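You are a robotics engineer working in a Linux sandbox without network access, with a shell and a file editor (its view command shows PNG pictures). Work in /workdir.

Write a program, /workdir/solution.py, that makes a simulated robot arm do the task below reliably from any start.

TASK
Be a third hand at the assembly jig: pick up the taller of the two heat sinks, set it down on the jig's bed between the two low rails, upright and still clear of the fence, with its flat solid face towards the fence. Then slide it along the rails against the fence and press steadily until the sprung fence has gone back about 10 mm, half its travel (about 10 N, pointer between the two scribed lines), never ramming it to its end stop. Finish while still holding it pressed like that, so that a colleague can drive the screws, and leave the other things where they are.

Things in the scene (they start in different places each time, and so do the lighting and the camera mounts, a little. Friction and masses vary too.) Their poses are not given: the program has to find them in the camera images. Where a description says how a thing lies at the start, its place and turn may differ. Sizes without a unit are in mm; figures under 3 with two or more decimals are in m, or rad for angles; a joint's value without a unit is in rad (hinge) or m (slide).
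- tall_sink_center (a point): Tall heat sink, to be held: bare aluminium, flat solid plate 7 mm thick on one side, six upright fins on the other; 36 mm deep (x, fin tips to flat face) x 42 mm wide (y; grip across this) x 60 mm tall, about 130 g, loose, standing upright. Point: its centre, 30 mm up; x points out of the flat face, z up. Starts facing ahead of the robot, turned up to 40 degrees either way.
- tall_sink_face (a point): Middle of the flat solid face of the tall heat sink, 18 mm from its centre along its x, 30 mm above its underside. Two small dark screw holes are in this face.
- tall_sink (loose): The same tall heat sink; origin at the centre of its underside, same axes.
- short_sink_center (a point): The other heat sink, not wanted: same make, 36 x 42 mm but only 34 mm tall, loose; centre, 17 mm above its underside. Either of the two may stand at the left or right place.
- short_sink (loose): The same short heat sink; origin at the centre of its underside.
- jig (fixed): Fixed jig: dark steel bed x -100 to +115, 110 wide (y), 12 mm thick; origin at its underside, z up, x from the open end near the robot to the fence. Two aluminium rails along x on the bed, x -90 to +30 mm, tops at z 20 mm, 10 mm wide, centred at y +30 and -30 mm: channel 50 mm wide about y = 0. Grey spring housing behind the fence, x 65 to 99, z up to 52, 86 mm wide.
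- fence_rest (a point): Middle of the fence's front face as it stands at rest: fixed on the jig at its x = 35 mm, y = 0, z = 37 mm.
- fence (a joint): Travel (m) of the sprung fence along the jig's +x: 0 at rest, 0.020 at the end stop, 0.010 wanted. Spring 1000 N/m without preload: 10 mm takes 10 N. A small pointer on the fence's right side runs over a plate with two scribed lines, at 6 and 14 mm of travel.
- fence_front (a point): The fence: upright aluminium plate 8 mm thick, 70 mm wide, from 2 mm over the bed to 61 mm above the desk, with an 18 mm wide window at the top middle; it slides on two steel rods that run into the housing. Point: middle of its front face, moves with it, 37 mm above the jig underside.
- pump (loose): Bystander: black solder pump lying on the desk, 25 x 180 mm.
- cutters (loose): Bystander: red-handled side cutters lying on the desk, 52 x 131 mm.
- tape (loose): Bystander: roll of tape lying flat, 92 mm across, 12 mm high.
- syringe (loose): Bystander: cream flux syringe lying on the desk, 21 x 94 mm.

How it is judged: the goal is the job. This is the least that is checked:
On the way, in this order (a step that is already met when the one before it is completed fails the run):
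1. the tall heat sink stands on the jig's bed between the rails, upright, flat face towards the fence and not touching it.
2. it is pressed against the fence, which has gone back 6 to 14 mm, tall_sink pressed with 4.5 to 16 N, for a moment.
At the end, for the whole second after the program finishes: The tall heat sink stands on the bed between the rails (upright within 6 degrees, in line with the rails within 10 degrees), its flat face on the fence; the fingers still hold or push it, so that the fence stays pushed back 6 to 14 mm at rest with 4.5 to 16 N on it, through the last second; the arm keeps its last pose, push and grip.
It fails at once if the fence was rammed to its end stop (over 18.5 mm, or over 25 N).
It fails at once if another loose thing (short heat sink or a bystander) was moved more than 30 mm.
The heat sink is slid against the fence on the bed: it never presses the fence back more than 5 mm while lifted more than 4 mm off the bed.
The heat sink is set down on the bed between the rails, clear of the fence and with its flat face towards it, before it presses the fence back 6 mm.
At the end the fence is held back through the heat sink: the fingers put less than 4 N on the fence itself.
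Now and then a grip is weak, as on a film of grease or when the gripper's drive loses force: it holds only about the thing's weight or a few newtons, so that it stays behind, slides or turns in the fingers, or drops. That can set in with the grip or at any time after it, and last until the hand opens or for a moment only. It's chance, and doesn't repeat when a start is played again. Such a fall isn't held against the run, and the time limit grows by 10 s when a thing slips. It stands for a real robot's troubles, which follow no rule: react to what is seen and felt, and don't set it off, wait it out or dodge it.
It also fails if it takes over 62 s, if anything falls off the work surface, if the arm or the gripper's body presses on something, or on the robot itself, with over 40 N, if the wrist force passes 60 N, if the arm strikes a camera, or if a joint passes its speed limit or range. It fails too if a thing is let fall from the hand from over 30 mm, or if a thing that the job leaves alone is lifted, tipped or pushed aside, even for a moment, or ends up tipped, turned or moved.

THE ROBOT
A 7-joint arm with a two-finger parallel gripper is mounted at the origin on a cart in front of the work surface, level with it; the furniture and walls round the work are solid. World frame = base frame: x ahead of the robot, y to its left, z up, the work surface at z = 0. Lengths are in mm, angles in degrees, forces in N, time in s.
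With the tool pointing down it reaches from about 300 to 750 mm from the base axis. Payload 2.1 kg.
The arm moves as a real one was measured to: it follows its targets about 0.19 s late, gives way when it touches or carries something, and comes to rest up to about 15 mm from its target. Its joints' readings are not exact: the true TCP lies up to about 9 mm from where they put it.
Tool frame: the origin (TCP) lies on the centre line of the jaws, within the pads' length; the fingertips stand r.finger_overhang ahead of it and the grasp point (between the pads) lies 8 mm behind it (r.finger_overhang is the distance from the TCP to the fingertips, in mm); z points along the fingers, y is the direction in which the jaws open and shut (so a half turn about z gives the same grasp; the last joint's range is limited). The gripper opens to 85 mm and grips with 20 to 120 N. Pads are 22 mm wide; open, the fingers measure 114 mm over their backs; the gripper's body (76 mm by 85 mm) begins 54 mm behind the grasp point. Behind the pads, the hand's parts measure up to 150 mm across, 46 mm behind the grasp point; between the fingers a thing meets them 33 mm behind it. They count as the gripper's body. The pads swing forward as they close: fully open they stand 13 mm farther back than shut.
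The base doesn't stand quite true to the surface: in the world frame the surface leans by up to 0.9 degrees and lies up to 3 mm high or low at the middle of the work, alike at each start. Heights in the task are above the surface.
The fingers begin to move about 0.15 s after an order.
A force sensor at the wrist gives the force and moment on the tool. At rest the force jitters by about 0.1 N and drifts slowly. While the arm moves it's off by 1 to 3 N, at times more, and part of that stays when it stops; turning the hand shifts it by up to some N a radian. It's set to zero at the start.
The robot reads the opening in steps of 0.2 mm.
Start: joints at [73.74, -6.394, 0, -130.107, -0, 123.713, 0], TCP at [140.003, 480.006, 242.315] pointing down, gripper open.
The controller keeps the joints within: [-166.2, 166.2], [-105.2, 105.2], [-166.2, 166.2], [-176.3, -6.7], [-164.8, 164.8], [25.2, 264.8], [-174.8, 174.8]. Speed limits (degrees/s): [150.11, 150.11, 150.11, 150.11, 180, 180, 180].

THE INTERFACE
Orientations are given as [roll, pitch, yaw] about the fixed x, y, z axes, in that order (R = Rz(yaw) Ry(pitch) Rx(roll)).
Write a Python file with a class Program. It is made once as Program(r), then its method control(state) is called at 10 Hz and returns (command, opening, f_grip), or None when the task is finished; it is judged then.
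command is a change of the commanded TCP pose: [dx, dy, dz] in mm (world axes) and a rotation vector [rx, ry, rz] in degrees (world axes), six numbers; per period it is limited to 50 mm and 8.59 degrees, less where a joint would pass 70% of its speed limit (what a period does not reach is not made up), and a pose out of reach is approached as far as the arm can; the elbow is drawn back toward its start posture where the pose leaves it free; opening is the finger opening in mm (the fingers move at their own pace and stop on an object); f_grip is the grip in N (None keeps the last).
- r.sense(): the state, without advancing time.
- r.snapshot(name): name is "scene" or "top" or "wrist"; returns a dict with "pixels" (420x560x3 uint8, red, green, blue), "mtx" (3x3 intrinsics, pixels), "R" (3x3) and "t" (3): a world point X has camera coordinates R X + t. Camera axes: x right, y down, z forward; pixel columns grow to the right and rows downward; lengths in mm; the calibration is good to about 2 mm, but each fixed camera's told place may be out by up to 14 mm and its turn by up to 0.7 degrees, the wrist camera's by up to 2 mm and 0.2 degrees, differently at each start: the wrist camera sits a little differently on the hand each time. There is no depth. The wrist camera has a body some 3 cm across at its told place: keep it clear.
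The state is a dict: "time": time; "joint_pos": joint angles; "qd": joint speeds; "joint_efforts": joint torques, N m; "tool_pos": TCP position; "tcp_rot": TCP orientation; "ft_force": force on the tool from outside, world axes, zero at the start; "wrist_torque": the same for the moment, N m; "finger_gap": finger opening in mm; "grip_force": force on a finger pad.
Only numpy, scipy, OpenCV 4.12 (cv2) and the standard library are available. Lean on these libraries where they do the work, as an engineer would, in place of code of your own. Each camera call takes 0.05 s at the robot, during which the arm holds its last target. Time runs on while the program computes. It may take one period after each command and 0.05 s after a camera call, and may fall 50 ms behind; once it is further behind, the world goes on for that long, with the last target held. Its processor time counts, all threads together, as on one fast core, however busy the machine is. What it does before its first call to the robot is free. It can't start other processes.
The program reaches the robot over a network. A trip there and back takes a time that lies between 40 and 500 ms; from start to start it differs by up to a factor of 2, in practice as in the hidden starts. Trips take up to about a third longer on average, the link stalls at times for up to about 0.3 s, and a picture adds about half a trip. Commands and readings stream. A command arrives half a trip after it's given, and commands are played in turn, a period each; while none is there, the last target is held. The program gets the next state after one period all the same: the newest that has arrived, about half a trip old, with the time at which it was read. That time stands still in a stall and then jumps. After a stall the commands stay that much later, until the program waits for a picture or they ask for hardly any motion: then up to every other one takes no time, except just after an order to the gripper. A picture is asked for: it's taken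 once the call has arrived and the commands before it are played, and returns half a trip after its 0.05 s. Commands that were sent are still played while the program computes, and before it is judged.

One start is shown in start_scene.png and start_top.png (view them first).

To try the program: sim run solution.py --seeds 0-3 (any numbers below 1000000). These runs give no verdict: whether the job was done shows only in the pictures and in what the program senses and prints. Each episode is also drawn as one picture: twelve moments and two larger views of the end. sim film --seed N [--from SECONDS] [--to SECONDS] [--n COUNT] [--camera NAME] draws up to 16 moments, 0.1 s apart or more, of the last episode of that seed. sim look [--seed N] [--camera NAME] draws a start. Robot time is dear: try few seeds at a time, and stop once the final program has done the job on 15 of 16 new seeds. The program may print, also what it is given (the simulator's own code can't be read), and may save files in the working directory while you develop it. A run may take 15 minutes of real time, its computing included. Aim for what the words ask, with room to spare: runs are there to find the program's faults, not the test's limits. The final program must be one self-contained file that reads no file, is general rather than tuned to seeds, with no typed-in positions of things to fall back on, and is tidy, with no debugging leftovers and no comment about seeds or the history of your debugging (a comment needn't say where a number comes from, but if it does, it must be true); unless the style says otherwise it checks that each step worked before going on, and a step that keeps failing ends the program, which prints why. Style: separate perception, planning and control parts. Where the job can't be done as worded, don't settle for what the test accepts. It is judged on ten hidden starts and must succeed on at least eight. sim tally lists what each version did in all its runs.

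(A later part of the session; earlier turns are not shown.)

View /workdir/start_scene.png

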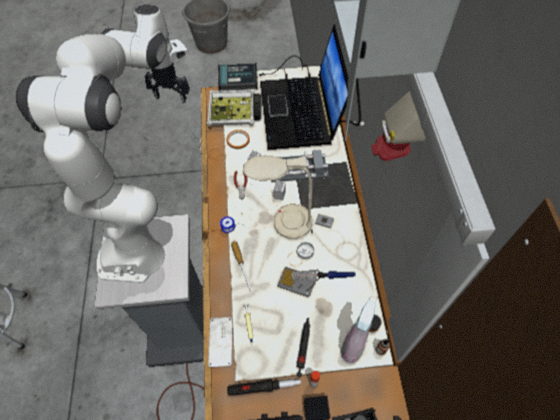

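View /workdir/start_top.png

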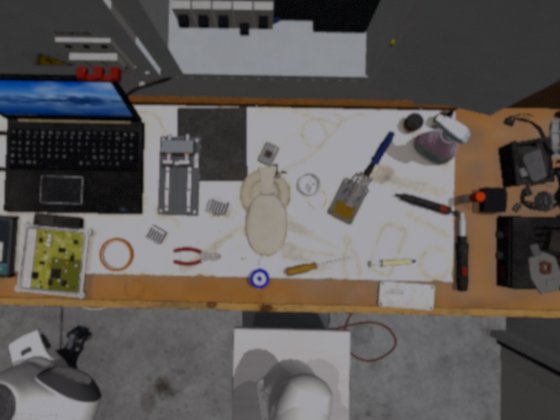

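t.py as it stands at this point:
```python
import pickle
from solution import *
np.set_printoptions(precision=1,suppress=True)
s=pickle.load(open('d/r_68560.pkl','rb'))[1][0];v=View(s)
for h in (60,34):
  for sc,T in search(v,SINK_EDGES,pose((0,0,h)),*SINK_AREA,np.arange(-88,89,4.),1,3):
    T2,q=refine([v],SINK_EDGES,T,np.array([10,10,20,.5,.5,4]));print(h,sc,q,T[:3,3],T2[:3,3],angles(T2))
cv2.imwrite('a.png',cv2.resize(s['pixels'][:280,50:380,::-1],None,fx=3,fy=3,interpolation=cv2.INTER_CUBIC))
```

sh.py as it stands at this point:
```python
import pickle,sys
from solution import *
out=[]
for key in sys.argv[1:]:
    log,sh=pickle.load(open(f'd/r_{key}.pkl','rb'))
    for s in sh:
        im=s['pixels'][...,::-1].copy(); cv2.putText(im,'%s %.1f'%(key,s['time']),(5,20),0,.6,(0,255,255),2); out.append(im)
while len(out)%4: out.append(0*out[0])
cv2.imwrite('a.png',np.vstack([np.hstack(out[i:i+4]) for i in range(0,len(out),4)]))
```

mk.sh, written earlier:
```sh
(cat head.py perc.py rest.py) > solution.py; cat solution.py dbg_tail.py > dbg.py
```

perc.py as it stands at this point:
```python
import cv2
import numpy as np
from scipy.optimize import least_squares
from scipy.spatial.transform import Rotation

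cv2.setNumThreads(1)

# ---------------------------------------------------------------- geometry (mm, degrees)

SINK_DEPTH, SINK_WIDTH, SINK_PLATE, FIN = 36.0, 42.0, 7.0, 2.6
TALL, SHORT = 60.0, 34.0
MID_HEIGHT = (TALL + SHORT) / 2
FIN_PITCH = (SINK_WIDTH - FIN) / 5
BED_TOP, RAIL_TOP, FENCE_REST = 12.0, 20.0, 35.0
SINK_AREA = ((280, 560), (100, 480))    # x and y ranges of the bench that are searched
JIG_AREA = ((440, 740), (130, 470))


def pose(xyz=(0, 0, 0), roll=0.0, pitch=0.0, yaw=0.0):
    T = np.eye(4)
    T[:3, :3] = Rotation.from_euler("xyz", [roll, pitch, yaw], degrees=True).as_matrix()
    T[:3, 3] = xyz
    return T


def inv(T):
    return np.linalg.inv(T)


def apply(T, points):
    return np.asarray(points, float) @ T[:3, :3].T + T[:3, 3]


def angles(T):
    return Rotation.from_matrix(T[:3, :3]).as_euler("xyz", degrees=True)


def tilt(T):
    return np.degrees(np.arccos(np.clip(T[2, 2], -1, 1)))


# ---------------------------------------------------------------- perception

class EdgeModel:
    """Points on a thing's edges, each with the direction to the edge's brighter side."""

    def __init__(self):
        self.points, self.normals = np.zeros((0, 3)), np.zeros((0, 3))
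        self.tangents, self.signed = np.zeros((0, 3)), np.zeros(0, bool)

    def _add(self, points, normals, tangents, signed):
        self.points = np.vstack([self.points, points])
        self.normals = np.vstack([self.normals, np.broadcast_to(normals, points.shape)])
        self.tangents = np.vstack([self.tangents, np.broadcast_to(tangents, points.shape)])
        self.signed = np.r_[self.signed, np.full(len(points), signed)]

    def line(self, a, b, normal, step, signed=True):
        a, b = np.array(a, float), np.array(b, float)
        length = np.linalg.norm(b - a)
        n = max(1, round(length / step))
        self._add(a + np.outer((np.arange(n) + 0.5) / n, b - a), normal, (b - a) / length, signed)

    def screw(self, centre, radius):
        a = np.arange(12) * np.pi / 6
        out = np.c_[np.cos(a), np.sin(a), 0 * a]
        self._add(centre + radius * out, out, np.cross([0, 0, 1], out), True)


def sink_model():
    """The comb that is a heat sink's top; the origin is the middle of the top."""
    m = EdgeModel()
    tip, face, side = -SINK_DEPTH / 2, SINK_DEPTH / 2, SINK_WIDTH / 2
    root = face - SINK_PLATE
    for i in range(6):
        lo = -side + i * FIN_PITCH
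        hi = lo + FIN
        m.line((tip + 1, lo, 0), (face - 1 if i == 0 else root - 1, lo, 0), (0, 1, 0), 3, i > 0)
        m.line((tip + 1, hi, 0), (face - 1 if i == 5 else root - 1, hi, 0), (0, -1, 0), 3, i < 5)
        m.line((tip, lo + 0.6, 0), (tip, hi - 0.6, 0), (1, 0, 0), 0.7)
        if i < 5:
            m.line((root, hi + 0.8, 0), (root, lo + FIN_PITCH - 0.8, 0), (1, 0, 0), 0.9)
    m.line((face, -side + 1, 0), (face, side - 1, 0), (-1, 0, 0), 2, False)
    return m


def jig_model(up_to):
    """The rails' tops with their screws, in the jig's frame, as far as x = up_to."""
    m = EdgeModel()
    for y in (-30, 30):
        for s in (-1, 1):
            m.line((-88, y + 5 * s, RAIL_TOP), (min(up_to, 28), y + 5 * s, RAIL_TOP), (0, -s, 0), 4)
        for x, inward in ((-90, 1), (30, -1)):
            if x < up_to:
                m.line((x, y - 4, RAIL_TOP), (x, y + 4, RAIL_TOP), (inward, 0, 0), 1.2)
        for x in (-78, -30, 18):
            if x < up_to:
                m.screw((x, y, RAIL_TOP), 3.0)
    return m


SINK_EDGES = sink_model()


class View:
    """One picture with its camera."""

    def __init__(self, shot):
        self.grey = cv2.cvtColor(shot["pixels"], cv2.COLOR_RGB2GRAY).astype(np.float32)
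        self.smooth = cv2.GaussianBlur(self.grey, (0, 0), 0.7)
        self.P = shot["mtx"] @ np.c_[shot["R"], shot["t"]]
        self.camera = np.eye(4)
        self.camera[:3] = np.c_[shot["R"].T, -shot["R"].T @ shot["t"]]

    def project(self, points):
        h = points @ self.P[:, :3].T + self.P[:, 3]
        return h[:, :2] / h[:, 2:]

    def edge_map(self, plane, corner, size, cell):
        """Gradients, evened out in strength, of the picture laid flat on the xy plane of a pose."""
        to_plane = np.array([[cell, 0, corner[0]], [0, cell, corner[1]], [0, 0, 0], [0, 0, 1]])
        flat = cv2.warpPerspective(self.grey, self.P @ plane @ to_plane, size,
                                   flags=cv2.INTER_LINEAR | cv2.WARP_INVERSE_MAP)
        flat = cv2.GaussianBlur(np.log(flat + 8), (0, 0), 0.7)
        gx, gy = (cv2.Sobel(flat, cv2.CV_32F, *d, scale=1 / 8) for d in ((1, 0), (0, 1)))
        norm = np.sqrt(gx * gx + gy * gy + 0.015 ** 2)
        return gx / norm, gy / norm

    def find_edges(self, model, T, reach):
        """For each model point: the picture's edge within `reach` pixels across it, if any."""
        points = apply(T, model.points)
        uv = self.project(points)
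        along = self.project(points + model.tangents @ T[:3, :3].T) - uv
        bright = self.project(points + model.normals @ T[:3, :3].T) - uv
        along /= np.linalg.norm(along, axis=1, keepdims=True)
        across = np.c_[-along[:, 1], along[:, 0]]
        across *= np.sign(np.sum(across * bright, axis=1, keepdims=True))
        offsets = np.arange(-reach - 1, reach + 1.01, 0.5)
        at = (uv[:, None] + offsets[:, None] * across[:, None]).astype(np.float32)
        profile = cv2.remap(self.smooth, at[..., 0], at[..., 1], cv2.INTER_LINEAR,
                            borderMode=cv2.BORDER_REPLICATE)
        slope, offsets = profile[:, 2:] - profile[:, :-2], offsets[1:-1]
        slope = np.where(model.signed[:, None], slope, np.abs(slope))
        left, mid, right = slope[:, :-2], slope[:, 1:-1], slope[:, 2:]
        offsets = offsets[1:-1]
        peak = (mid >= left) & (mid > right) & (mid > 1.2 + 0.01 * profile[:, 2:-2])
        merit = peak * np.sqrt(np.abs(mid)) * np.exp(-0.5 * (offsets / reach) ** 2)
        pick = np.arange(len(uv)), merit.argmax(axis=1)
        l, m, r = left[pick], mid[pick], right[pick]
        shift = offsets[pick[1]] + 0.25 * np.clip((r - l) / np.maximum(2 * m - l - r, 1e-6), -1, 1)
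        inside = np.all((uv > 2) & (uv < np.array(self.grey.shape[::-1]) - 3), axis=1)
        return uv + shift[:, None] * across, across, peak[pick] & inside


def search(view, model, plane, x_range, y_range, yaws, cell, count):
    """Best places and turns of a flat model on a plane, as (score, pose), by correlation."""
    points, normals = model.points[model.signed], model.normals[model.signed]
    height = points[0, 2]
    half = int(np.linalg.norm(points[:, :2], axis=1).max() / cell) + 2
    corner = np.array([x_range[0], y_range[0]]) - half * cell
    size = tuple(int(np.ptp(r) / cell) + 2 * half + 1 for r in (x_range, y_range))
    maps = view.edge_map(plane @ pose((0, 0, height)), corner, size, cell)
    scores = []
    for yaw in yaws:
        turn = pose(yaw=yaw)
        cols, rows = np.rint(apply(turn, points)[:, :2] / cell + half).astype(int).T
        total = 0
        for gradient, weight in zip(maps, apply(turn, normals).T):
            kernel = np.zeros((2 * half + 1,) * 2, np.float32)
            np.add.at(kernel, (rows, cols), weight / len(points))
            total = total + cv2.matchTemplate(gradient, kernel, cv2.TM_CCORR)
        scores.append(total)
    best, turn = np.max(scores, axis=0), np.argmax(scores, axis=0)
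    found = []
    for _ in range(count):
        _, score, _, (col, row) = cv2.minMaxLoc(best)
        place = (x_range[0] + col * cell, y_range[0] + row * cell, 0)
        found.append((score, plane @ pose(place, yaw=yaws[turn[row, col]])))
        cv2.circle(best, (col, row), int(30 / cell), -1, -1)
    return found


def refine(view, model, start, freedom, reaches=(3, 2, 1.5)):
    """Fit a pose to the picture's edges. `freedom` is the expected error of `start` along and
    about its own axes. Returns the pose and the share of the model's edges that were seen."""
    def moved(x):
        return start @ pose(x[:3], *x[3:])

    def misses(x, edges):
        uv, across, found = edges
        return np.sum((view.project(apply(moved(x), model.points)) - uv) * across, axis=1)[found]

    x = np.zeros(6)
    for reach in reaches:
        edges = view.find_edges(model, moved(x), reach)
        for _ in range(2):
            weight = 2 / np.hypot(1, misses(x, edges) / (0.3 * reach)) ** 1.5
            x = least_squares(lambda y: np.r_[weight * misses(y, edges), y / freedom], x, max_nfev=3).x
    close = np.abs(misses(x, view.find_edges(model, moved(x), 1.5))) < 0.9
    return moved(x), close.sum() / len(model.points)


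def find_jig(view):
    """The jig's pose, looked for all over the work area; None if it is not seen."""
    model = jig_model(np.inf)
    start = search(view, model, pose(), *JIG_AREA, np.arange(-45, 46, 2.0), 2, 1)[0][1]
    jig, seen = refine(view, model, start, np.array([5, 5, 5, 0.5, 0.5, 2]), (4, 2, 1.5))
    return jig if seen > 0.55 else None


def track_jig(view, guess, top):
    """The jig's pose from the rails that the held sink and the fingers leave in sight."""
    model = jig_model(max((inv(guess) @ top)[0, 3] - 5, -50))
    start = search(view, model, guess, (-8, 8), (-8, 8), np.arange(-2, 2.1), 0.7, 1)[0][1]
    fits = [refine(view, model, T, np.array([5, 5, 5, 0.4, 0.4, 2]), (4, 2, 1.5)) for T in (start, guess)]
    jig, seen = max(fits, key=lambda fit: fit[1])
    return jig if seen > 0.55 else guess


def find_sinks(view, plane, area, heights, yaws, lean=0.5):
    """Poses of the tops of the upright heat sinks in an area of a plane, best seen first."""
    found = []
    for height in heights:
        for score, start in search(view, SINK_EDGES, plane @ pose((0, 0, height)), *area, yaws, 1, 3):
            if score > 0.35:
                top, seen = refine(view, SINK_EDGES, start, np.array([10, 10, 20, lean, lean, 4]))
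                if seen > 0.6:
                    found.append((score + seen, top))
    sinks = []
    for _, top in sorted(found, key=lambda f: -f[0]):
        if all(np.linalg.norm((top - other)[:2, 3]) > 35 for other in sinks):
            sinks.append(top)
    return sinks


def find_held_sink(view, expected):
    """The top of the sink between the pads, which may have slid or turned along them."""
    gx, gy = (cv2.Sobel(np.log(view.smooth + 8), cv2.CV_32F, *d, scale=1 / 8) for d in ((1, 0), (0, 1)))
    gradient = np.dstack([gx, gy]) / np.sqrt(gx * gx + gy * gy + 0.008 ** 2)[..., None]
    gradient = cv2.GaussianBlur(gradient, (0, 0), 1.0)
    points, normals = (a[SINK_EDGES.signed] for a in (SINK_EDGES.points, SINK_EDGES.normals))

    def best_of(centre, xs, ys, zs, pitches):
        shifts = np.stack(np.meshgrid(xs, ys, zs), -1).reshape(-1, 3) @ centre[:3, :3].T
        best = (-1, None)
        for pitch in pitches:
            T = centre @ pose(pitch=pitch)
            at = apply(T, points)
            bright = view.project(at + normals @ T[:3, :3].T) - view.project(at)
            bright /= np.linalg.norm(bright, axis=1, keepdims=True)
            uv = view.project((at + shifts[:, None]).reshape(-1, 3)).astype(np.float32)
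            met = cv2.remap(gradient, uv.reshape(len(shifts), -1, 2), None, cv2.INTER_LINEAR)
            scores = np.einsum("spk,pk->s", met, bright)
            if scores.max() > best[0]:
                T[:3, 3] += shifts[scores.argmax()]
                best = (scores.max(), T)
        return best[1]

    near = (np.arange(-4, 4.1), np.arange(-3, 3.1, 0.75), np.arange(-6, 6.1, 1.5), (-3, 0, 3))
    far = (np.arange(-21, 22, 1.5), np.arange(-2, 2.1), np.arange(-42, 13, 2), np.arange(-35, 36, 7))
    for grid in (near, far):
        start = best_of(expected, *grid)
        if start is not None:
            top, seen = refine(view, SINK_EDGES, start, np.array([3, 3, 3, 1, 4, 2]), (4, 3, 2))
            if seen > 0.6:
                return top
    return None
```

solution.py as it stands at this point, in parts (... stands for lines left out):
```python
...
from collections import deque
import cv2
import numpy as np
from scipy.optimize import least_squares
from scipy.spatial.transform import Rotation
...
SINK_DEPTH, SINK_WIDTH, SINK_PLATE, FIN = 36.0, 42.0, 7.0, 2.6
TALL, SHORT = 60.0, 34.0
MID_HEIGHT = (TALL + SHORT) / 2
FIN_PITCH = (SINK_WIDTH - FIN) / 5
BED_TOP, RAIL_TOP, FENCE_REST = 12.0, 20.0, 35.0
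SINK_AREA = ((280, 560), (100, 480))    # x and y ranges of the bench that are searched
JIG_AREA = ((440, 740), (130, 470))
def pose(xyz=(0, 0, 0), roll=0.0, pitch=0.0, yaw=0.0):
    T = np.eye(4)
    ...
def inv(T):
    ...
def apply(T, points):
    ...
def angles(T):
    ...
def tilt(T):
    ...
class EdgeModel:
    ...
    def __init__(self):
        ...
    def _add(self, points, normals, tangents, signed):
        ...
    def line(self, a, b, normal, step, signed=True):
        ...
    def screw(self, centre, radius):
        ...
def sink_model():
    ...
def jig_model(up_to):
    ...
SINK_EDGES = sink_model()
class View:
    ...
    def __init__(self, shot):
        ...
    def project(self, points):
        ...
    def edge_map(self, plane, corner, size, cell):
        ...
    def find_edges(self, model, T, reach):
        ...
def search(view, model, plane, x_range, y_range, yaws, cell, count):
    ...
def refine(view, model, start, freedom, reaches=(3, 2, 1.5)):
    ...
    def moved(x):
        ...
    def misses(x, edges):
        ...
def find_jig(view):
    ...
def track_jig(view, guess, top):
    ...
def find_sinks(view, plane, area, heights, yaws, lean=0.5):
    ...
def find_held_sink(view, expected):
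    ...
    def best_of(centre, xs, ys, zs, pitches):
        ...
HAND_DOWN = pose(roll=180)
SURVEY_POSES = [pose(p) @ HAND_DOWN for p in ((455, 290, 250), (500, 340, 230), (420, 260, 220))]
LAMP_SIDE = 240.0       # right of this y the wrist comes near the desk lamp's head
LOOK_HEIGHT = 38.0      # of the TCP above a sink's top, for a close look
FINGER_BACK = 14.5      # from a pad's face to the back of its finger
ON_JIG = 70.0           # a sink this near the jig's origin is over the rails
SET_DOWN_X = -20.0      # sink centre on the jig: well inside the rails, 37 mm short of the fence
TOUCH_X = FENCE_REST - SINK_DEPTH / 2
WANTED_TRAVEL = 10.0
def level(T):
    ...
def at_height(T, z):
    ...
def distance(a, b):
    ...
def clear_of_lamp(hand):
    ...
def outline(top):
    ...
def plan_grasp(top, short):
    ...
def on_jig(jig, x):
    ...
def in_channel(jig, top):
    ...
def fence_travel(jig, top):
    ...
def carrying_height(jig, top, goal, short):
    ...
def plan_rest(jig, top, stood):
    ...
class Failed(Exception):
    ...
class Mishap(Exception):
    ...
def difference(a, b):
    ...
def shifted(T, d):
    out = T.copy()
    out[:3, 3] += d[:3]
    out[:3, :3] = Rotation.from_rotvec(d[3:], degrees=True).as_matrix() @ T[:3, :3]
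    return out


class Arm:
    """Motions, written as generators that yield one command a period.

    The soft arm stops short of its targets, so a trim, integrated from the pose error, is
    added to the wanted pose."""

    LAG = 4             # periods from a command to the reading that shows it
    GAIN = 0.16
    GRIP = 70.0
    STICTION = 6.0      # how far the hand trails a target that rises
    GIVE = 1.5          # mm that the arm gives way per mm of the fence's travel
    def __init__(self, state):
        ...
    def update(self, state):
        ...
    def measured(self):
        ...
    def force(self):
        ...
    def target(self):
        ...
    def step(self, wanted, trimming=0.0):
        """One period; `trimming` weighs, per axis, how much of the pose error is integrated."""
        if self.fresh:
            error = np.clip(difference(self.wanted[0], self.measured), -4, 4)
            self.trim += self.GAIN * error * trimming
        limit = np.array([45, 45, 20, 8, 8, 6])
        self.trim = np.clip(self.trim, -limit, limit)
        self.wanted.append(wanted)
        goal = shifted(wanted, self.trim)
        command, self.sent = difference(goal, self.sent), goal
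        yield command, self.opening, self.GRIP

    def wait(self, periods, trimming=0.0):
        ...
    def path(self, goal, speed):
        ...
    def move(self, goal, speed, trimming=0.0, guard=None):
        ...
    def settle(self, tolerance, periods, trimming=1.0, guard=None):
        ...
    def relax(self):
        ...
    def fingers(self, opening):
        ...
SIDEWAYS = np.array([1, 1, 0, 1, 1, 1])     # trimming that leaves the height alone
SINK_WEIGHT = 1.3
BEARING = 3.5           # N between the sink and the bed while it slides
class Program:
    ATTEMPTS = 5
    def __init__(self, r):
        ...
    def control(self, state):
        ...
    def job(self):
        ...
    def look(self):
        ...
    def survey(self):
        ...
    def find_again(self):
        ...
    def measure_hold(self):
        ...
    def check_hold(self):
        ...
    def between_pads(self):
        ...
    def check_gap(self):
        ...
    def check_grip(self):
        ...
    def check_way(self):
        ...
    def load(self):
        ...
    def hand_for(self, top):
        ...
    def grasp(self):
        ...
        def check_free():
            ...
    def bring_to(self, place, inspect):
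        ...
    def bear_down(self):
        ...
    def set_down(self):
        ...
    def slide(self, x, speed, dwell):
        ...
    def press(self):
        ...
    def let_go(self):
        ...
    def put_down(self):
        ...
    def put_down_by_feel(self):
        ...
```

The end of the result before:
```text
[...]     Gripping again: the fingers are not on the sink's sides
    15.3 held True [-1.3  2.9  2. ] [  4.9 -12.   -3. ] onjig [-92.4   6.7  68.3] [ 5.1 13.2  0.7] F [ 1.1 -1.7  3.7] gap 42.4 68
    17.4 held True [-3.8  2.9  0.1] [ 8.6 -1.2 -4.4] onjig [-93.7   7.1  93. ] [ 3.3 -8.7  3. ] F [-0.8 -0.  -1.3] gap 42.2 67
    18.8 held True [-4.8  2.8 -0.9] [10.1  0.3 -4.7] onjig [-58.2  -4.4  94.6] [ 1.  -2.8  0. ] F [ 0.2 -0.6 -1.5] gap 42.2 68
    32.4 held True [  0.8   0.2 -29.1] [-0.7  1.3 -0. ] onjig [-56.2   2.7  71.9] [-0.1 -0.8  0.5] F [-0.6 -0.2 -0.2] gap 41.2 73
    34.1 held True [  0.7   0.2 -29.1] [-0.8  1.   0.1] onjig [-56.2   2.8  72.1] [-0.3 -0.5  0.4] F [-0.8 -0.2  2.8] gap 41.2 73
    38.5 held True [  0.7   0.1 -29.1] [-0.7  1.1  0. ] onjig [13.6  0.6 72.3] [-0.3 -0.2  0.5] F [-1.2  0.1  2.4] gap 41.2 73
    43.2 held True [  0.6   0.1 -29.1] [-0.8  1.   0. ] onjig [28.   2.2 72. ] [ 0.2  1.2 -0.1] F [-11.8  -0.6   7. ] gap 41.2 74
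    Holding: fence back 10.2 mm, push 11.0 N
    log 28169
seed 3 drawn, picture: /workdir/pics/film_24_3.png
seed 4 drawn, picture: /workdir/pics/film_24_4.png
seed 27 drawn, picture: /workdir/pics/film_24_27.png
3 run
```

```bash
cd /workdir; python3 - <<'E'
s=open('rest.py').read()
a='''        goal = shifted(wanted, self.trim)
        command, self.sent = difference(goal, self.sent), goal
'''
assert a in s
s=s.replace(a,'''        command = difference(shifted(wanted, self.trim), self.sent)
        command /= max(1, np.linalg.norm(command[:3]) / self.MAX_SHIFT,
                       np.linalg.norm(command[3:]) / self.MAX_TURN)
        self.sent = shifted(self.sent, command)
''').replace("    GAIN = 0.16\n","    MAX_SHIFT, MAX_TURN = 40.0, 6.5     # per period: within what the controller carries out\n    GAIN = 0.16\n")
open('rest.py','w').write(s)
E
sh mk.sh; python3 -m pyflakes solution.py; sed -n '270,760p' solution.py
```

```text
            top, seen = refine(view, SINK_EDGES, start, np.array([3, 3, 3, 1, 4, 2]), (4, 3, 2))
            if seen > 0.6:
                return top
    return None


# ---------------------------------------------------------------- planning

HAND_DOWN = pose(roll=180)
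SURVEY_POSES = [pose(p) @ HAND_DOWN for p in ((455, 290, 250), (500, 340, 230), (420, 260, 220))]
LAMP_SIDE = 240.0       # right of this y the wrist comes near the desk lamp's head
LOOK_HEIGHT = 38.0      # of the TCP above a sink's top, for a close look
FINGER_BACK = 14.5      # from a pad's face to the back of its finger
ON_JIG = 70.0           # a sink this near the jig's origin is over the rails
SET_DOWN_X = -20.0      # sink centre on the jig: well inside the rails, 37 mm short of the fence
TOUCH_X = FENCE_REST - SINK_DEPTH / 2
WANTED_TRAVEL = 10.0


def level(T):
    """The same place and heading, without tilt."""
    return pose(T[:3, 3], yaw=angles(T)[2])


def at_height(T, z):
    return pose((0, 0, z - T[2, 3])) @ T


def distance(a, b):
    """Distance of two poses across the bench."""
    return np.linalg.norm((a - b)[:2, 3])


def clear_of_lamp(hand):
    """Lean a raised hand to the left, about its TCP, where it is beside the lamp."""
    leaned = pose(roll=-7 * np.clip((LAMP_SIDE - hand[1, 3]) / 50, 0, 1)) @ hand
    leaned[:3, 3] = hand[:3, 3]
    return leaned


def outline(top):
    """Points all over a sink's top."""
    x, y = np.meshgrid(np.linspace(-0.5, 0.5, 13) * SINK_DEPTH, np.linspace(-0.5, 0.5, 13) * SINK_WIDTH)
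    return apply(top, np.c_[x.ravel(), y.ravel(), 0 * x.ravel()])


def plan_grasp(top, short):
    """Hand pose and opening for a grip across the sink's width that spares the short sink."""
    room = np.inf
    if short is not None:
        points = apply(inv(top), outline(short))
        room = np.min(np.abs(points[np.abs(points[:, 0]) < 20, 1]), initial=np.inf)
    opening = 2 * (room - FINGER_BACK - 5)
    if opening < 54:                    # no room beside it: keep the fingertips above it
        return top @ pose((-1, 0, -14)) @ HAND_DOWN, 64.0
    return top @ pose((-1, 0, -30)) @ HAND_DOWN, min(opening, 64.0)


def on_jig(jig, x):
    """Pose of the sink's top when it stands in the channel, centred at x."""
    return jig @ pose((x, 0, BED_TOP + TALL))


def in_channel(jig, top):
    local = inv(jig) @ top
    x, y, z = local[:3, 3]
    return -75 < x < FENCE_REST and abs(y) < 6 and abs(z - BED_TOP - TALL) < 4.5 and tilt(local) < 8


def fence_travel(jig, top):
    """How far the sink's flat face is beyond the fence's place of rest."""
    return apply(inv(jig) @ top, (SINK_DEPTH / 2, 0, -35))[0] - FENCE_REST


def carrying_height(jig, top, goal, short):
    """Height of the sink's top at which its way to a goal passes over everything."""
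    way = np.linspace(top[:2, 3], goal[:2, 3], 40)
    past_short = short is None or np.linalg.norm(way - short[:2, 3], axis=1).min() < 68
    return jig[2, 3] + (SHORT if past_short else RAIL_TOP) + 12 + TALL


def plan_rest(jig, top, stood):
    """Where to put down a sink that needs a new grip: in the channel, or back where it stood."""
    x = np.clip((inv(jig) @ top)[0, 3], -60, TOUCH_X - 2)
    return min((on_jig(jig, x), stood), key=lambda place: distance(place, top))


# ---------------------------------------------------------------- control

class Failed(Exception):
    """A step cannot be done."""


class Mishap(Exception):
    """Something went wrong that a new grip may put right."""


def difference(a, b):
    """Shift and rotation vector, in world axes, that take pose b to pose a."""
    turn = Rotation.from_matrix(a[:3, :3] @ b[:3, :3].T)
    return np.r_[a[:3, 3] - b[:3, 3], turn.as_rotvec(degrees=True)]


def shifted(T, d):
    out = T.copy()
    out[:3, 3] += d[:3]
    out[:3, :3] = Rotation.from_rotvec(d[3:], degrees=True).as_matrix() @ T[:3, :3]
    return out


class Arm:
    """Motions, written as generators that yield one command a period.

    The soft arm stops short of its targets, so a trim, integrated from the pose error, is
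    added to the wanted pose."""

    LAG = 4             # periods from a command to the reading that shows it
    MAX_SHIFT, MAX_TURN = 40.0, 6.5     # per period: within what the controller carries out
    GAIN = 0.16
    GRIP = 70.0
    STICTION = 6.0      # how far the hand trails a target that rises
    GIVE = 1.5          # mm that the arm gives way per mm of the fence's travel

    def __init__(self, state):
        self.state, self.fresh = state, True
        self.sent = self.measured
        self.wanted = deque([self.sent] * (self.LAG + 1), maxlen=self.LAG + 1)
        self.forces = deque([state["ft_force"]], maxlen=3)
        self.trim = np.zeros(6)
        self.opening = 85.0

    def update(self, state):
        self.fresh = state["time"] > self.state["time"]
        self.state = state
        self.forces.append(state["ft_force"])

    @property
    def measured(self):
        return pose(self.state["tool_pos"], *self.state["tcp_rot"])

    @property
    def force(self):
        return np.mean(self.forces, axis=0)

    @property
    def target(self):
        return self.wanted[-1]

    def step(self, wanted, trimming=0.0):
        """One period; `trimming` weighs, per axis, how much of the pose error is integrated."""
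        if self.fresh:
            error = np.clip(difference(self.wanted[0], self.measured), -4, 4)
            self.trim += self.GAIN * error * trimming
        limit = np.array([45, 45, 20, 8, 8, 6])
        self.trim = np.clip(self.trim, -limit, limit)
        self.wanted.append(wanted)
        command = difference(shifted(wanted, self.trim), self.sent)
        command /= max(1, np.linalg.norm(command[:3]) / self.MAX_SHIFT,
                       np.linalg.norm(command[3:]) / self.MAX_TURN)
        self.sent = shifted(self.sent, command)
        yield command, self.opening, self.GRIP

    def wait(self, periods, trimming=0.0):
        for _ in range(periods):
            yield from self.step(self.target, trimming)

    def path(self, goal, speed):
        """Poses, one a period, of a smooth straight move at a mean speed in mm/s."""
        start, d = self.target, difference(goal, self.target)
        seconds = max(np.linalg.norm(d[:3]) / speed, np.linalg.norm(d[3:]) / 40)
        n = int(seconds * 10) + 3
        return [shifted(start, d * (0.5 - 0.5 * np.cos(np.pi * (i + 1) / n))) for i in range(n)]

    def move(self, goal, speed, trimming=0.0, guard=None):
        for wanted in self.path(goal, speed):
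            yield from self.step(wanted, trimming)
            if guard:
                guard()

    def settle(self, tolerance, periods, trimming=1.0, guard=None):
        """Trim until the hand is at its target, or the periods are used up."""
        yield from self.wait(self.LAG)
        for _ in range(periods):
            if np.abs(difference(self.target, self.measured) * trimming).max() < tolerance:
                return
            yield from self.wait(1, trimming)
            if guard:
                guard()

    def relax(self):
        """Make the place where the hand is its target."""
        self.wanted.extend([self.measured] * len(self.wanted))
        self.trim = np.zeros(6)

    def fingers(self, opening):
        """Move the fingers and wait until they stand still."""
        self.opening = opening
        yield from self.wait(self.LAG + 1)
        gaps = []
        while len(gaps) < 20 and (len(gaps) < 3 or np.ptp(gaps[-3:]) > 0.3):
            yield from self.wait(1)
            if self.fresh:
                gaps.append(self.state["finger_gap"])


SIDEWAYS = np.array([1, 1, 0, 1, 1, 1])     # trimming that leaves the height alone
SINK_WEIGHT = 1.3
BEARING = 3.5           # N between the sink and the bed while it slides


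class Program:
    ATTEMPTS = 5

    def __init__(self, r):
        self.r = r
        self.arm = Arm(r.sense())
        self.camera_to_hand = None
        self.jig = self.sink = self.short = None    # the sinks' poses are those of their tops
        self.stood = None                           # the sink's pose before it was gripped
        self.held = self.gripped = None             # its pose in the hand: now, and when gripped
        self.jaw_centre = 0.0                       # the hand's y midway between the pads, as seen
        self.hanging = None                         # wrist force while it hangs free
        self.script = self.job()

    def control(self, state):
        self.arm.update(state)
        try:
            return next(self.script, None)
        except Failed as reason:
            print(f"Stopped: {reason}")
            return None

    def job(self):
        yield from self.survey()
        for _ in range(self.ATTEMPTS):
            try:
                yield from self.grasp()
                if not in_channel(self.jig, self.sink):
                    yield from self.bring_to(on_jig(self.jig, SET_DOWN_X), self.check_hold)
                yield from self.set_down()
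                yield from self.press()
                return
            except Mishap as reason:
                print(f"Gripping again: {reason}")
                yield from self.let_go()
        raise Failed(f"none of {self.ATTEMPTS} grips got the job done")

    # -- looking and feeling

    def look(self):
        """A wrist picture, and the hand's pose when it was taken."""
        view = View(self.r.snapshot("wrist"))
        if self.camera_to_hand is None:
            self.arm.update(self.r.sense())
            self.camera_to_hand = inv(view.camera) @ self.arm.measured
        return view, view.camera @ self.camera_to_hand

    def survey(self):
        """Find the jig and both sinks, from further places if one view is not enough."""
        for place in SURVEY_POSES:
            yield from self.arm.move(place, 190)
            yield from self.arm.wait(7)
            view, _ = self.look()
            jig = find_jig(view)
            self.jig = self.jig if jig is None else jig
            tops = find_sinks(view, pose(), SINK_AREA, (TALL, SHORT), np.arange(-88, 89, 4.0))[:2]
            tops.sort(key=lambda top: top[2, 3])
            if len(tops) == 2 and tops[1][2, 3] - tops[0][2, 3] > 10:
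                self.short, self.sink = tops
            elif tops and tops[-1][2, 3] > MID_HEIGHT:
                self.sink = tops[-1]
            elif tops:
                self.short = tops[0]
            if all(thing is not None for thing in (self.jig, self.sink, self.short)):
                return
        if self.jig is None or self.sink is None:
            raise Failed("the jig or the tall heat sink was not seen")

    def find_again(self):
        """Look for the tall sink after it was lost."""
        x, y = self.sink[:2, 3]
        yaws = angles(self.sink)[2] + np.arange(-80, 81, 4.0)
        yield from self.arm.move(clear_of_lamp(at_height(self.arm.target, 115)), 80)
        for place in [pose((x + 10, max(y, LAMP_SIDE + 30), 190)) @ HAND_DOWN] + SURVEY_POSES[:2]:
            yield from self.arm.move(place, 140)
            yield from self.arm.wait(5)
            view, _ = self.look()
            area = ((x - 130, x + 110), (y - 120, y + 120))
            for top in find_sinks(view, pose(), area, (TALL, TALL + BED_TOP), yaws, lean=4):
                if top[2, 3] > MID_HEIGHT and (self.short is None or distance(top, self.short) > 25):
                    self.sink = top
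                    return
        raise Failed("the tall heat sink was lost and is not seen standing upright")

    def measure_hold(self):
        """Update the sink's pose in the hand, and the jig's if it is below."""
        view, hand = self.look()
        top = find_held_sink(view, hand @ self.held)
        if top is None:
            raise Mishap("the sink is not seen between the fingers")
        self.sink, self.held = top, inv(hand) @ top
        if distance(top, self.jig) < ON_JIG:
            self.jig = track_jig(view, self.jig, top)

    def check_hold(self):
        self.check_grip()
        self.measure_hold()
        slip = difference(self.held, self.gripped)
        if np.linalg.norm(slip[:3]) > 3.5 or np.linalg.norm(slip[3:]) > 6:
            raise Mishap("the sink has moved in the fingers")

    def between_pads(self):
        return self.held is not None and abs(self.arm.state["finger_gap"] - SINK_WIDTH) < 4

    def check_gap(self):
        if not self.between_pads():
            raise Mishap("the fingers are not on the sink's sides")

    def check_grip(self):
        self.check_gap()
        if self.arm.state["grip_force"] < 0.75 * Arm.GRIP:
            raise Mishap("the grip is weak")

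    def check_way(self):
        self.check_gap()
        if np.linalg.norm(self.load()) > 7:
            raise Mishap("the sink met something on its way")

    def load(self):
        """The force of the surroundings on the held sink."""
        return self.arm.force - self.hanging

    def hand_for(self, top):
        return top @ inv(self.held)

    # -- the steps of the job

    def grasp(self):
        arm = self.arm
        _, arm.opening = plan_grasp(level(self.sink), self.short)
        above = clear_of_lamp(level(self.sink) @ pose((0, 0, LOOK_HEIGHT)) @ HAND_DOWN)
        arm.trim[:] = 0
        yield from arm.move(above, 140)
        yield from arm.wait(5)
        view, _ = self.look()
        seen = find_sinks(view, level(self.sink), ((-20, 20), (-20, 20)), (0,),
                          np.arange(-12, 13, 3.0), lean=2)
        if not seen or seen[0][2, 3] < MID_HEIGHT:
            raise Mishap("the tall sink is not where it was expected")
        self.sink = self.stood = level(seen[0])
        if self.short is not None and distance(self.short, self.sink) < 100:
            beside = find_sinks(view, level(self.short), ((-10, 10), (-10, 10)), (0,), np.arange(-3, 4, 3.0))
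            self.short = beside[0] if beside else self.short
        hand, arm.opening = plan_grasp(self.sink, self.short)
        hand = hand @ pose((0, -self.jaw_centre, 0))
        yield from arm.move(clear_of_lamp(at_height(hand, self.sink[2, 3] + 16)), 40)
        yield from arm.settle(2.5, 15, SIDEWAYS)
        empty = arm.force

        def check_free():
            if np.linalg.norm(arm.force - empty) > 7:
                raise Mishap("the fingers met something on their way down")

        yield from arm.move(hand, 45, SIDEWAYS, check_free)
        yield from arm.settle(1.8, 15, guard=check_free)
        self.hanging = arm.force - (0, 0, SINK_WEIGHT)
        yield from arm.fingers(0.0)
        self.held = inv(arm.measured) @ self.sink
        self.held[1, 3] = self.jaw_centre
        self.check_grip()
        self.measure_hold()
        self.gripped, self.jaw_centre = self.held, self.held[1, 3]

    def bring_to(self, place, inspect):
        """Lift the sink, carry it over, line it up above a place and lower it to there."""
        arm = self.arm
        on_bed = distance(place, self.jig) < ON_JIG
        if distance(place, self.sink) > 25:
            height = carrying_height(self.jig, self.sink, place, self.short)
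            arm.relax()
            arm.trim[2] = arm.STICTION
            for _ in range(3):
                up = self.hand_for(at_height(level(self.sink), height + 2))
                yield from arm.move(clear_of_lamp(up), 50, guard=self.check_gap)
                yield from arm.wait(5)
                inspect()
                if self.sink[2, 3] > height - 3:
                    break
                arm.trim[2] += 4
            yield from arm.move(clear_of_lamp(self.hand_for(at_height(place, height))), 100,
                                guard=self.check_way)
            yield from arm.wait(5)
            x = (inv(self.jig) @ place)[0, 3]
            inspect()
            place = on_jig(self.jig, x) if on_bed else place
            arm.trim[2] = 0
        above = at_height(place, place[2, 3] + RAIL_TOP - BED_TOP + 5)
        yield from arm.move(self.hand_for(above), 30, guard=self.check_way)
        yield from arm.settle(1.5, 25, guard=self.check_way)
        self.hanging = arm.force
        yield from arm.move(self.hand_for(place), 18, SIDEWAYS, self.check_way)

    def bear_down(self):
        """Lower the sink until it is felt to stand."""
        arm = self.arm
        for _ in range(30):
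            self.check_gap()
            if self.load()[2] > 0.7 * BEARING or difference(arm.measured, arm.target)[2] < -6:
                return
            arm.trim[2] -= 0.7
            yield from arm.wait(1, SIDEWAYS)

    def set_down(self):
        yield from self.bear_down()
        yield from self.arm.wait(4)
        self.check_hold()
        if not in_channel(self.jig, self.sink) or self.load()[2] < 1:
            raise Mishap("the sink does not stand on the bed between the rails")

    def slide(self, x, speed, dwell):
        """Slide the sink along the channel to x, bearing down lightly, and dwell there until
        it has arrived. The arm's give under the fence's spring is allowed for."""
        arm, along = self.arm, self.jig[:3, 0]
        goal = self.hand_for(on_jig(self.jig, x))
        path = arm.path(goal, speed)
        for i, wanted in enumerate(path + [goal] * dwell):
            self.check_grip()
            error = difference(goal, arm.measured)
            if -self.load() @ along > 17:
                raise Mishap("the push is too hard")
            if error[2] > 4.5:
                raise Mishap("the fingers slide down the sink")
            if i >= len(path) + arm.LAG and abs(error[:3] @ along) < 1.0:
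                return
            if arm.fresh:
                arm.trim[2] += np.clip(0.1 * (self.load()[2] - BEARING), -0.4, 0.6)
            before, after = (max(0, fence_travel(self.jig, T @ self.held)) for T in (arm.target, wanted))
            arm.trim[:3] += arm.GIVE * (after - before) * along
            yield from arm.step(wanted, SIDEWAYS)

    def press(self):
        if fence_travel(self.jig, self.sink) < -10:
            yield from self.slide(TOUCH_X - 5, 20, 4)
            self.check_hold()
        for _ in range(4):
            yield from self.slide(TOUCH_X + WANTED_TRAVEL, 8, 25)
            yield from self.arm.wait(8)
            before = self.held
            self.check_hold()
            steady = np.linalg.norm(difference(self.held, before)[:3]) < 1
            travel, push = fence_travel(self.jig, self.sink), -self.load() @ self.jig[:3, 0]
            if not in_channel(self.jig, self.sink) or abs(push - travel) > 5.5:
                raise Mishap(f"the sink does not bear on the fence ({travel:.1f} mm, {push:.1f} N)")
            if steady and abs(travel - WANTED_TRAVEL) < 1.5:
                print(f"Holding: fence back {travel:.1f} mm, push {push:.1f} N")
                return
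        raise Failed(f"the fence does not come to rest at half its travel ({travel:.1f} mm)")

    # -- recovery

    def let_go(self):
        """Put the sink down if it is still in the hand, open, rise and find where it stands."""
        arm, known = self.arm, False
        arm.relax()
        yield from arm.wait(arm.LAG + 1)
        if self.between_pads():
            try:
                yield from self.put_down()
                known = True
            except Mishap as reason:
                print(f"Putting the sink down by feel: {reason}")
                yield from self.put_down_by_feel()
        if not known:
            self.sink = level(arm.measured @ HAND_DOWN)
        arm.relax()
        yield from arm.fingers(plan_grasp(level(self.sink), self.short)[1])
        self.held = None
        if known:
            yield from arm.move(clear_of_lamp(at_height(arm.target, self.sink[2, 3] + LOOK_HEIGHT)), 70)
        else:
            yield from self.find_again()

    def put_down(self):
        """Leave the sink standing upright and off the fence."""
        arm = self.arm
        self.measure_hold()
        if in_channel(self.jig, self.sink):
            back = max(0, fence_travel(self.jig, self.sink) + 5)
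            yield from arm.move(pose(-back * self.jig[:3, 0]) @ arm.target, 20)
        elif self.sink[2, 3] > self.stood[2, 3] + 3 or tilt(self.sink) > 5:
            yield from self.bring_to(plan_rest(self.jig, self.sink, self.stood), self.measure_hold)
```

```bash
cd /workdir; python3 - <<'E'
s=open('rest.py').read()
def rep(a,b):
    global s
    assert s.count(a)==1,a
    s=s.replace(a,b)
rep('''        if in_channel(self.jig, self.sink):
            back = max(0, fence_travel(self.jig, self.sink) + 5)
            yield from arm.move(pose(-back * self.jig[:3, 0]) @ arm.target, 20)
        elif self.sink[2, 3] > self.stood[2, 3] + 3 or tilt(self.sink) > 5:
''','''        back = fence_travel(self.jig, self.sink) + 5
        if back > 0:
            yield from arm.move(pose(-back * self.jig[:3, 0]) @ arm.target, 20)
            yield from arm.wait(arm.LAG)
            self.measure_hold()
        on_bench = self.sink[2, 3] < self.stood[2, 3] + 3 and tilt(self.sink) < 5
        if not (on_bench or in_channel(self.jig, self.sink)):
''')
rep('''    local = inv(jig) @ top
    x, y, z = local[:3, 3]
    return -75 < x < FENCE_REST and abs(y) < 6 and abs(z - BED_TOP - TALL) < 4.5 and tilt(local) < 8
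''','''    """Whether the sink stands on the bed between the rails, flat face towards the fence."""
    local = inv(on_jig(jig, 0)) @ top
    x, y, z = local[:3, 3]
    return (-75 < x < FENCE_REST and abs(y) < 6 and abs(z) < 3.5
            and tilt(local) < 5 and abs(angles(local)[2]) < 8)
''')
rep('''            beside = find_sinks(view, level(self.short), ((-10, 10), (-10, 10)), (0,), np.arange(-3, 4, 3.0))
            self.short = beside[0] if beside else self.short
''','''            beside = find_sink_near(view, level(self.short), 10)
            self.short = self.short if beside is None else beside
''')
rep('''        seen = find_sinks(view, level(self.sink), ((-20, 20), (-20, 20)), (0,),
                          np.arange(-12, 13, 3.0), lean=2)
        if not seen or seen[0][2, 3] < MID_HEIGHT:''','''        top = find_sink_near(view, level(self.sink), 20)
        if top is None or top[2, 3] < MID_HEIGHT:''')
rep("level(seen[0])","level(top)")
rep('''    def grasp(self):
''','''    def grasp(self):
        """Take a close look at the sink, then grip it across its width."""
''')
rep('''    def press(self):
''','''    def press(self):
        """Push until the picture shows the wanted travel and the wrist force agrees with it."""
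''')
open('rest.py','w').write(s)
s=open('perc.py').read()
rep('''def find_held_sink''','''def find_sink_near(view, guess, span):
    """The top of a sink within `span` of where it is expected; None if it is not seen."""
    sinks = find_sinks(view, guess, ((-span, span),) * 2, (0,), np.arange(-12, 13, 3.0), lean=2)
    return sinks[0] if sinks else None


def find_held_sink''')
open('perc.py','w').write(s)
E
sh mk.sh; sed 's/if opening < 54: /if True: /' dbg.py > inj3.py; sim run inj3.py --seeds 21 | cut -c1-190
cat > t.py <<'E'
import pickle
from solution import *
np.set_printoptions(precision=1,suppress=True)
log,sh=pickle.load(open('d/r_72001.pkl','rb'))
print(min(l[0]['finger_gap'] for l in log if l[0]['time']<9))
for s in sh[1:4]:
    T=find_sink_near(View(s),pose((428,166,34),yaw=angles(find_sinks(View(sh[0]),pose(),((410,450),(150,180)),(34,),np.arange(-88,89,4.))[0])[2]),12)
    print(s['time'],None if T is None else (T[:3,3],angles(T)))
E
python3 t.py; python3 sh.py 72001
```

View /workdir/a.png

```text
seed 21: ran (28.64 s, 1.28 s of it while the program computed)
  peaks (forces smoothed over 0.04 s; joint_speed as a share of its limit): {'wrist_N': 10.58, 'joint_speed': 0.26}
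  printed:
    jig [604.5 297.5   1.1] [ -0.4  -0.6 -11.8] tall [454.8 196.4  61.3] -48.0 short [447.4 344.2  27.6]
    10.0 held True [ -0.2   1.5 -12. ] [ 0.8  1.3 -0.1] onjig [-131.3 -129.8   57.8] [  0.7  -1.1 -36.4] F [-0.9 -0.7  4.1] gap 40.8 73
    11.8 held True [ -0.2   1.5 -11.9] [ 0.7  1.2 -0. ] onjig [-131.3 -128.5   90.6] [ -3.6  -2.9 -36.1] F [-0.  -0.2 -1.4] gap 40.8 73
    14.5 held True [ -0.2   1.5 -11.8] [ 0.8  0.9 -0. ] onjig [-17.3  -3.9  95.3] [-0.3 -0.8 -0.7] F [-0.1 -0.2 -1.4] gap 40.8 73
    19.8 held True [ -0.3   1.5 -11.9] [ 0.8  0.8 -0. ] onjig [-18.8   0.6  70.7] [0.1 0.  0. ] F [-0.4 -0.7  2.2] gap 40.8 73
    22.2 held True [ -0.2   1.5 -11.8] [0.7 1.5 0. ] onjig [11.9  2.1 71. ] [-0.  -0.7 -0. ] F [-0.6  0.   2.3] gap 40.8 73
    26.9 held True [ -0.3   1.5 -11.8] [0.9 0.9 0. ] onjig [27.3  0.7 70.7] [0.2 1.8 0.1] F [-9.9 -0.5  4.3] gap 40.8 74
    Holding: fence back 9.2 mm, push 9.5 N
    log 47148
seed 21 drawn, picture: /workdir/pics/film_25_21.png
1 run
59.61599999999999
6.5667 (array([427.3, 167.4,  34.7]), array([-0.1, -1.8, 15.2]))
10.5583 None
12.4167 (array([426.4, 168. ,  35.5]), array([ 0.2, -1.1, 15. ]))
```

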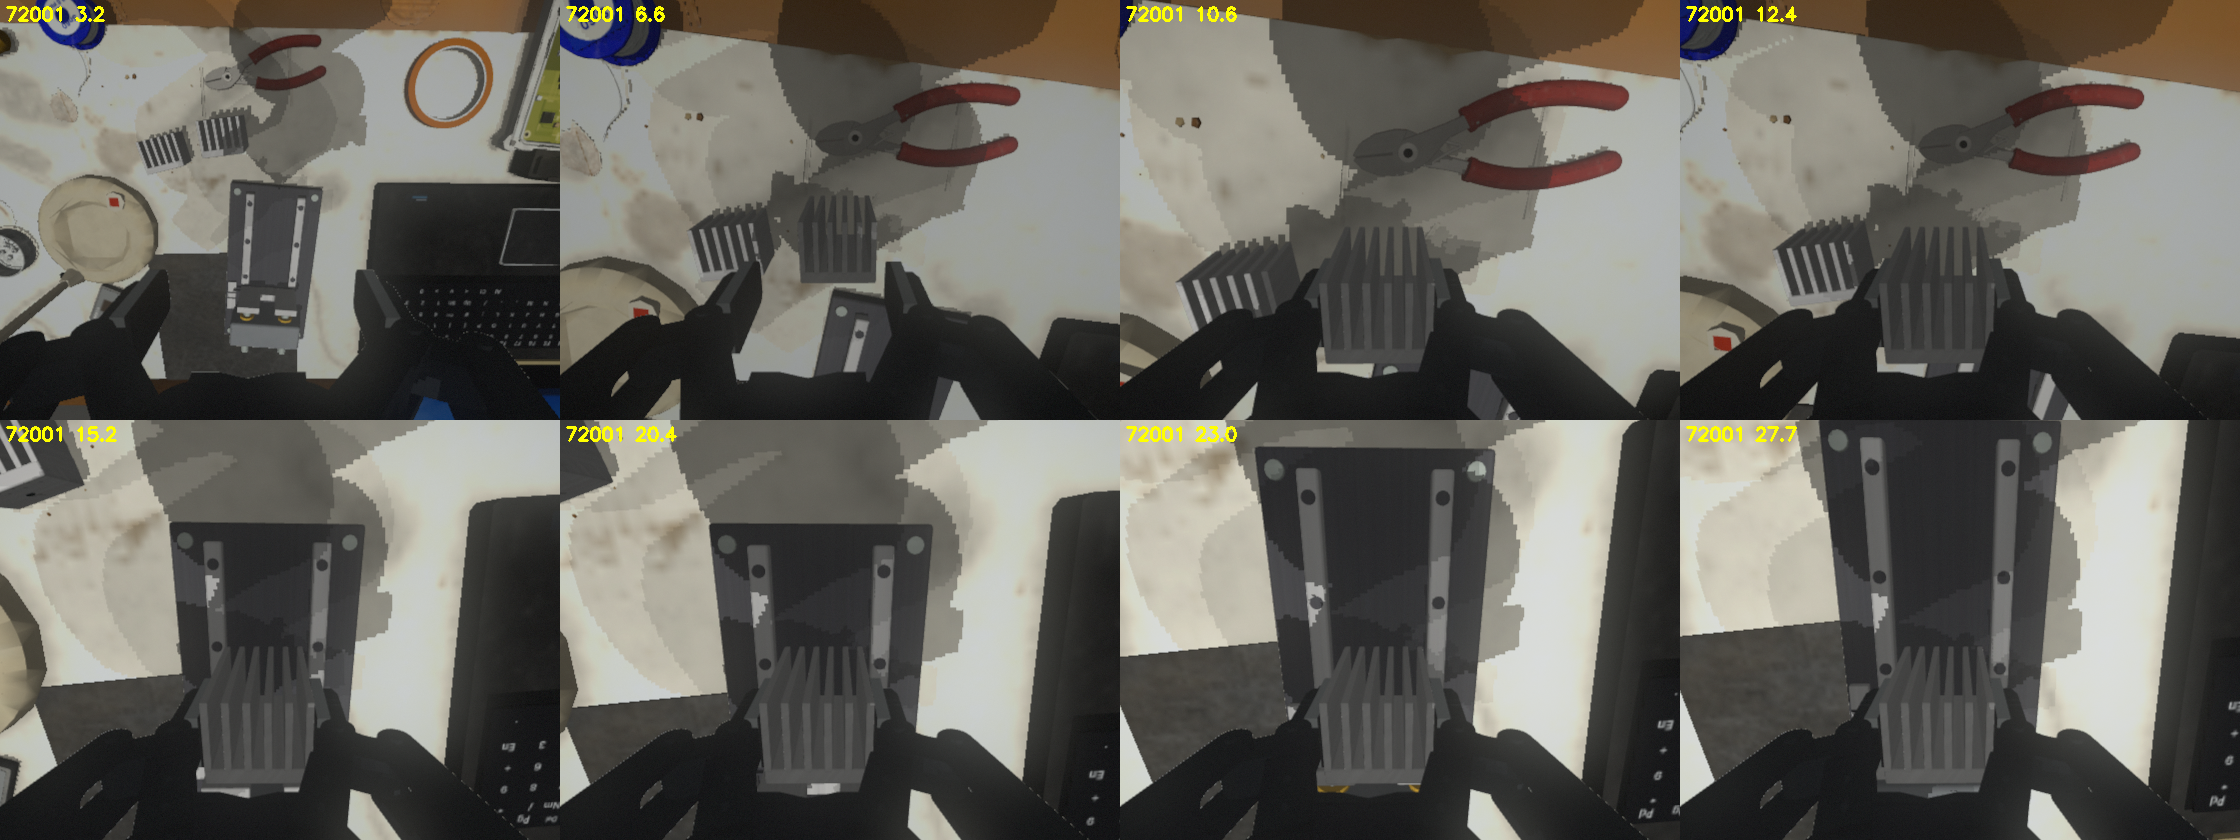

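```bash
cd /workdir; sim run solution.py --seeds 1000-1007 | grep -v "drawn\|printed"| cut -c1-170
```

```text
seed 1000: ran (38.82 s, 1.14 s of it while the program computed)
  peaks (forces smoothed over 0.04 s; joint_speed as a share of its limit): {'wrist_N': 12.89, 'joint_speed': 0.15}
    Gripping again: the grip is weak
    Holding: fence back 9.9 mm, push 10.9 N
seed 1001: ran (30.73 s, 0.95 s of it while the program computed)
  peaks (forces smoothed over 0.04 s; joint_speed as a share of its limit): {'wrist_N': 14.28, 'joint_speed': 0.25}
    Holding: fence back 10.4 mm, push 11.7 N
seed 1002: ran (28.82 s, 0.89 s of it while the program computed)
  peaks (forces smoothed over 0.04 s; joint_speed as a share of its limit): {'wrist_N': 10.25, 'joint_speed': 0.18}
    Holding: fence back 9.3 mm, push 9.2 N
seed 1003: ran (29.66 s, 0.88 s of it while the program computed)
  peaks (forces smoothed over 0.04 s; joint_speed as a share of its limit): {'wrist_N': 13.01, 'joint_speed': 0.13}
    Holding: fence back 10.5 mm, push 11.2 N
seed 1004: ran (28.78 s, 0.72 s of it while the program computed)
  peaks (forces smoothed over 0.04 s; joint_speed as a share of its limit): {'wrist_N': 14.41, 'joint_speed': 0.17}
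    Holding: fence back 11.1 mm, push 12.0 N
seed 1005: ran (36.73 s, 1.07 s of it while the program computed)
  peaks (forces smoothed over 0.04 s; joint_speed as a share of its limit): {'wrist_N': 11.54, 'joint_speed': 0.17}
    Gripping again: the grip is weak
    Holding: fence back 8.9 mm, push 10.1 N
seed 1006: ran (29.48 s, 0.88 s of it while the program computed)
  peaks (forces smoothed over 0.04 s; joint_speed as a share of its limit): {'wrist_N': 12.3, 'joint_speed': 0.14}
    Holding: fence back 9.9 mm, push 10.9 N
seed 1007: ran (46.32 s, 1.37 s of it while the program computed)
  peaks (forces smoothed over 0.04 s; joint_speed as a share of its limit): {'wrist_N': 13.6, 'joint_speed': 0.25}
    Gripping again: the grip is weak
    Putting the sink down by feel: the sink is not seen between the fingers
    Holding: fence back 9.6 mm, push 10.3 N
8 run
```

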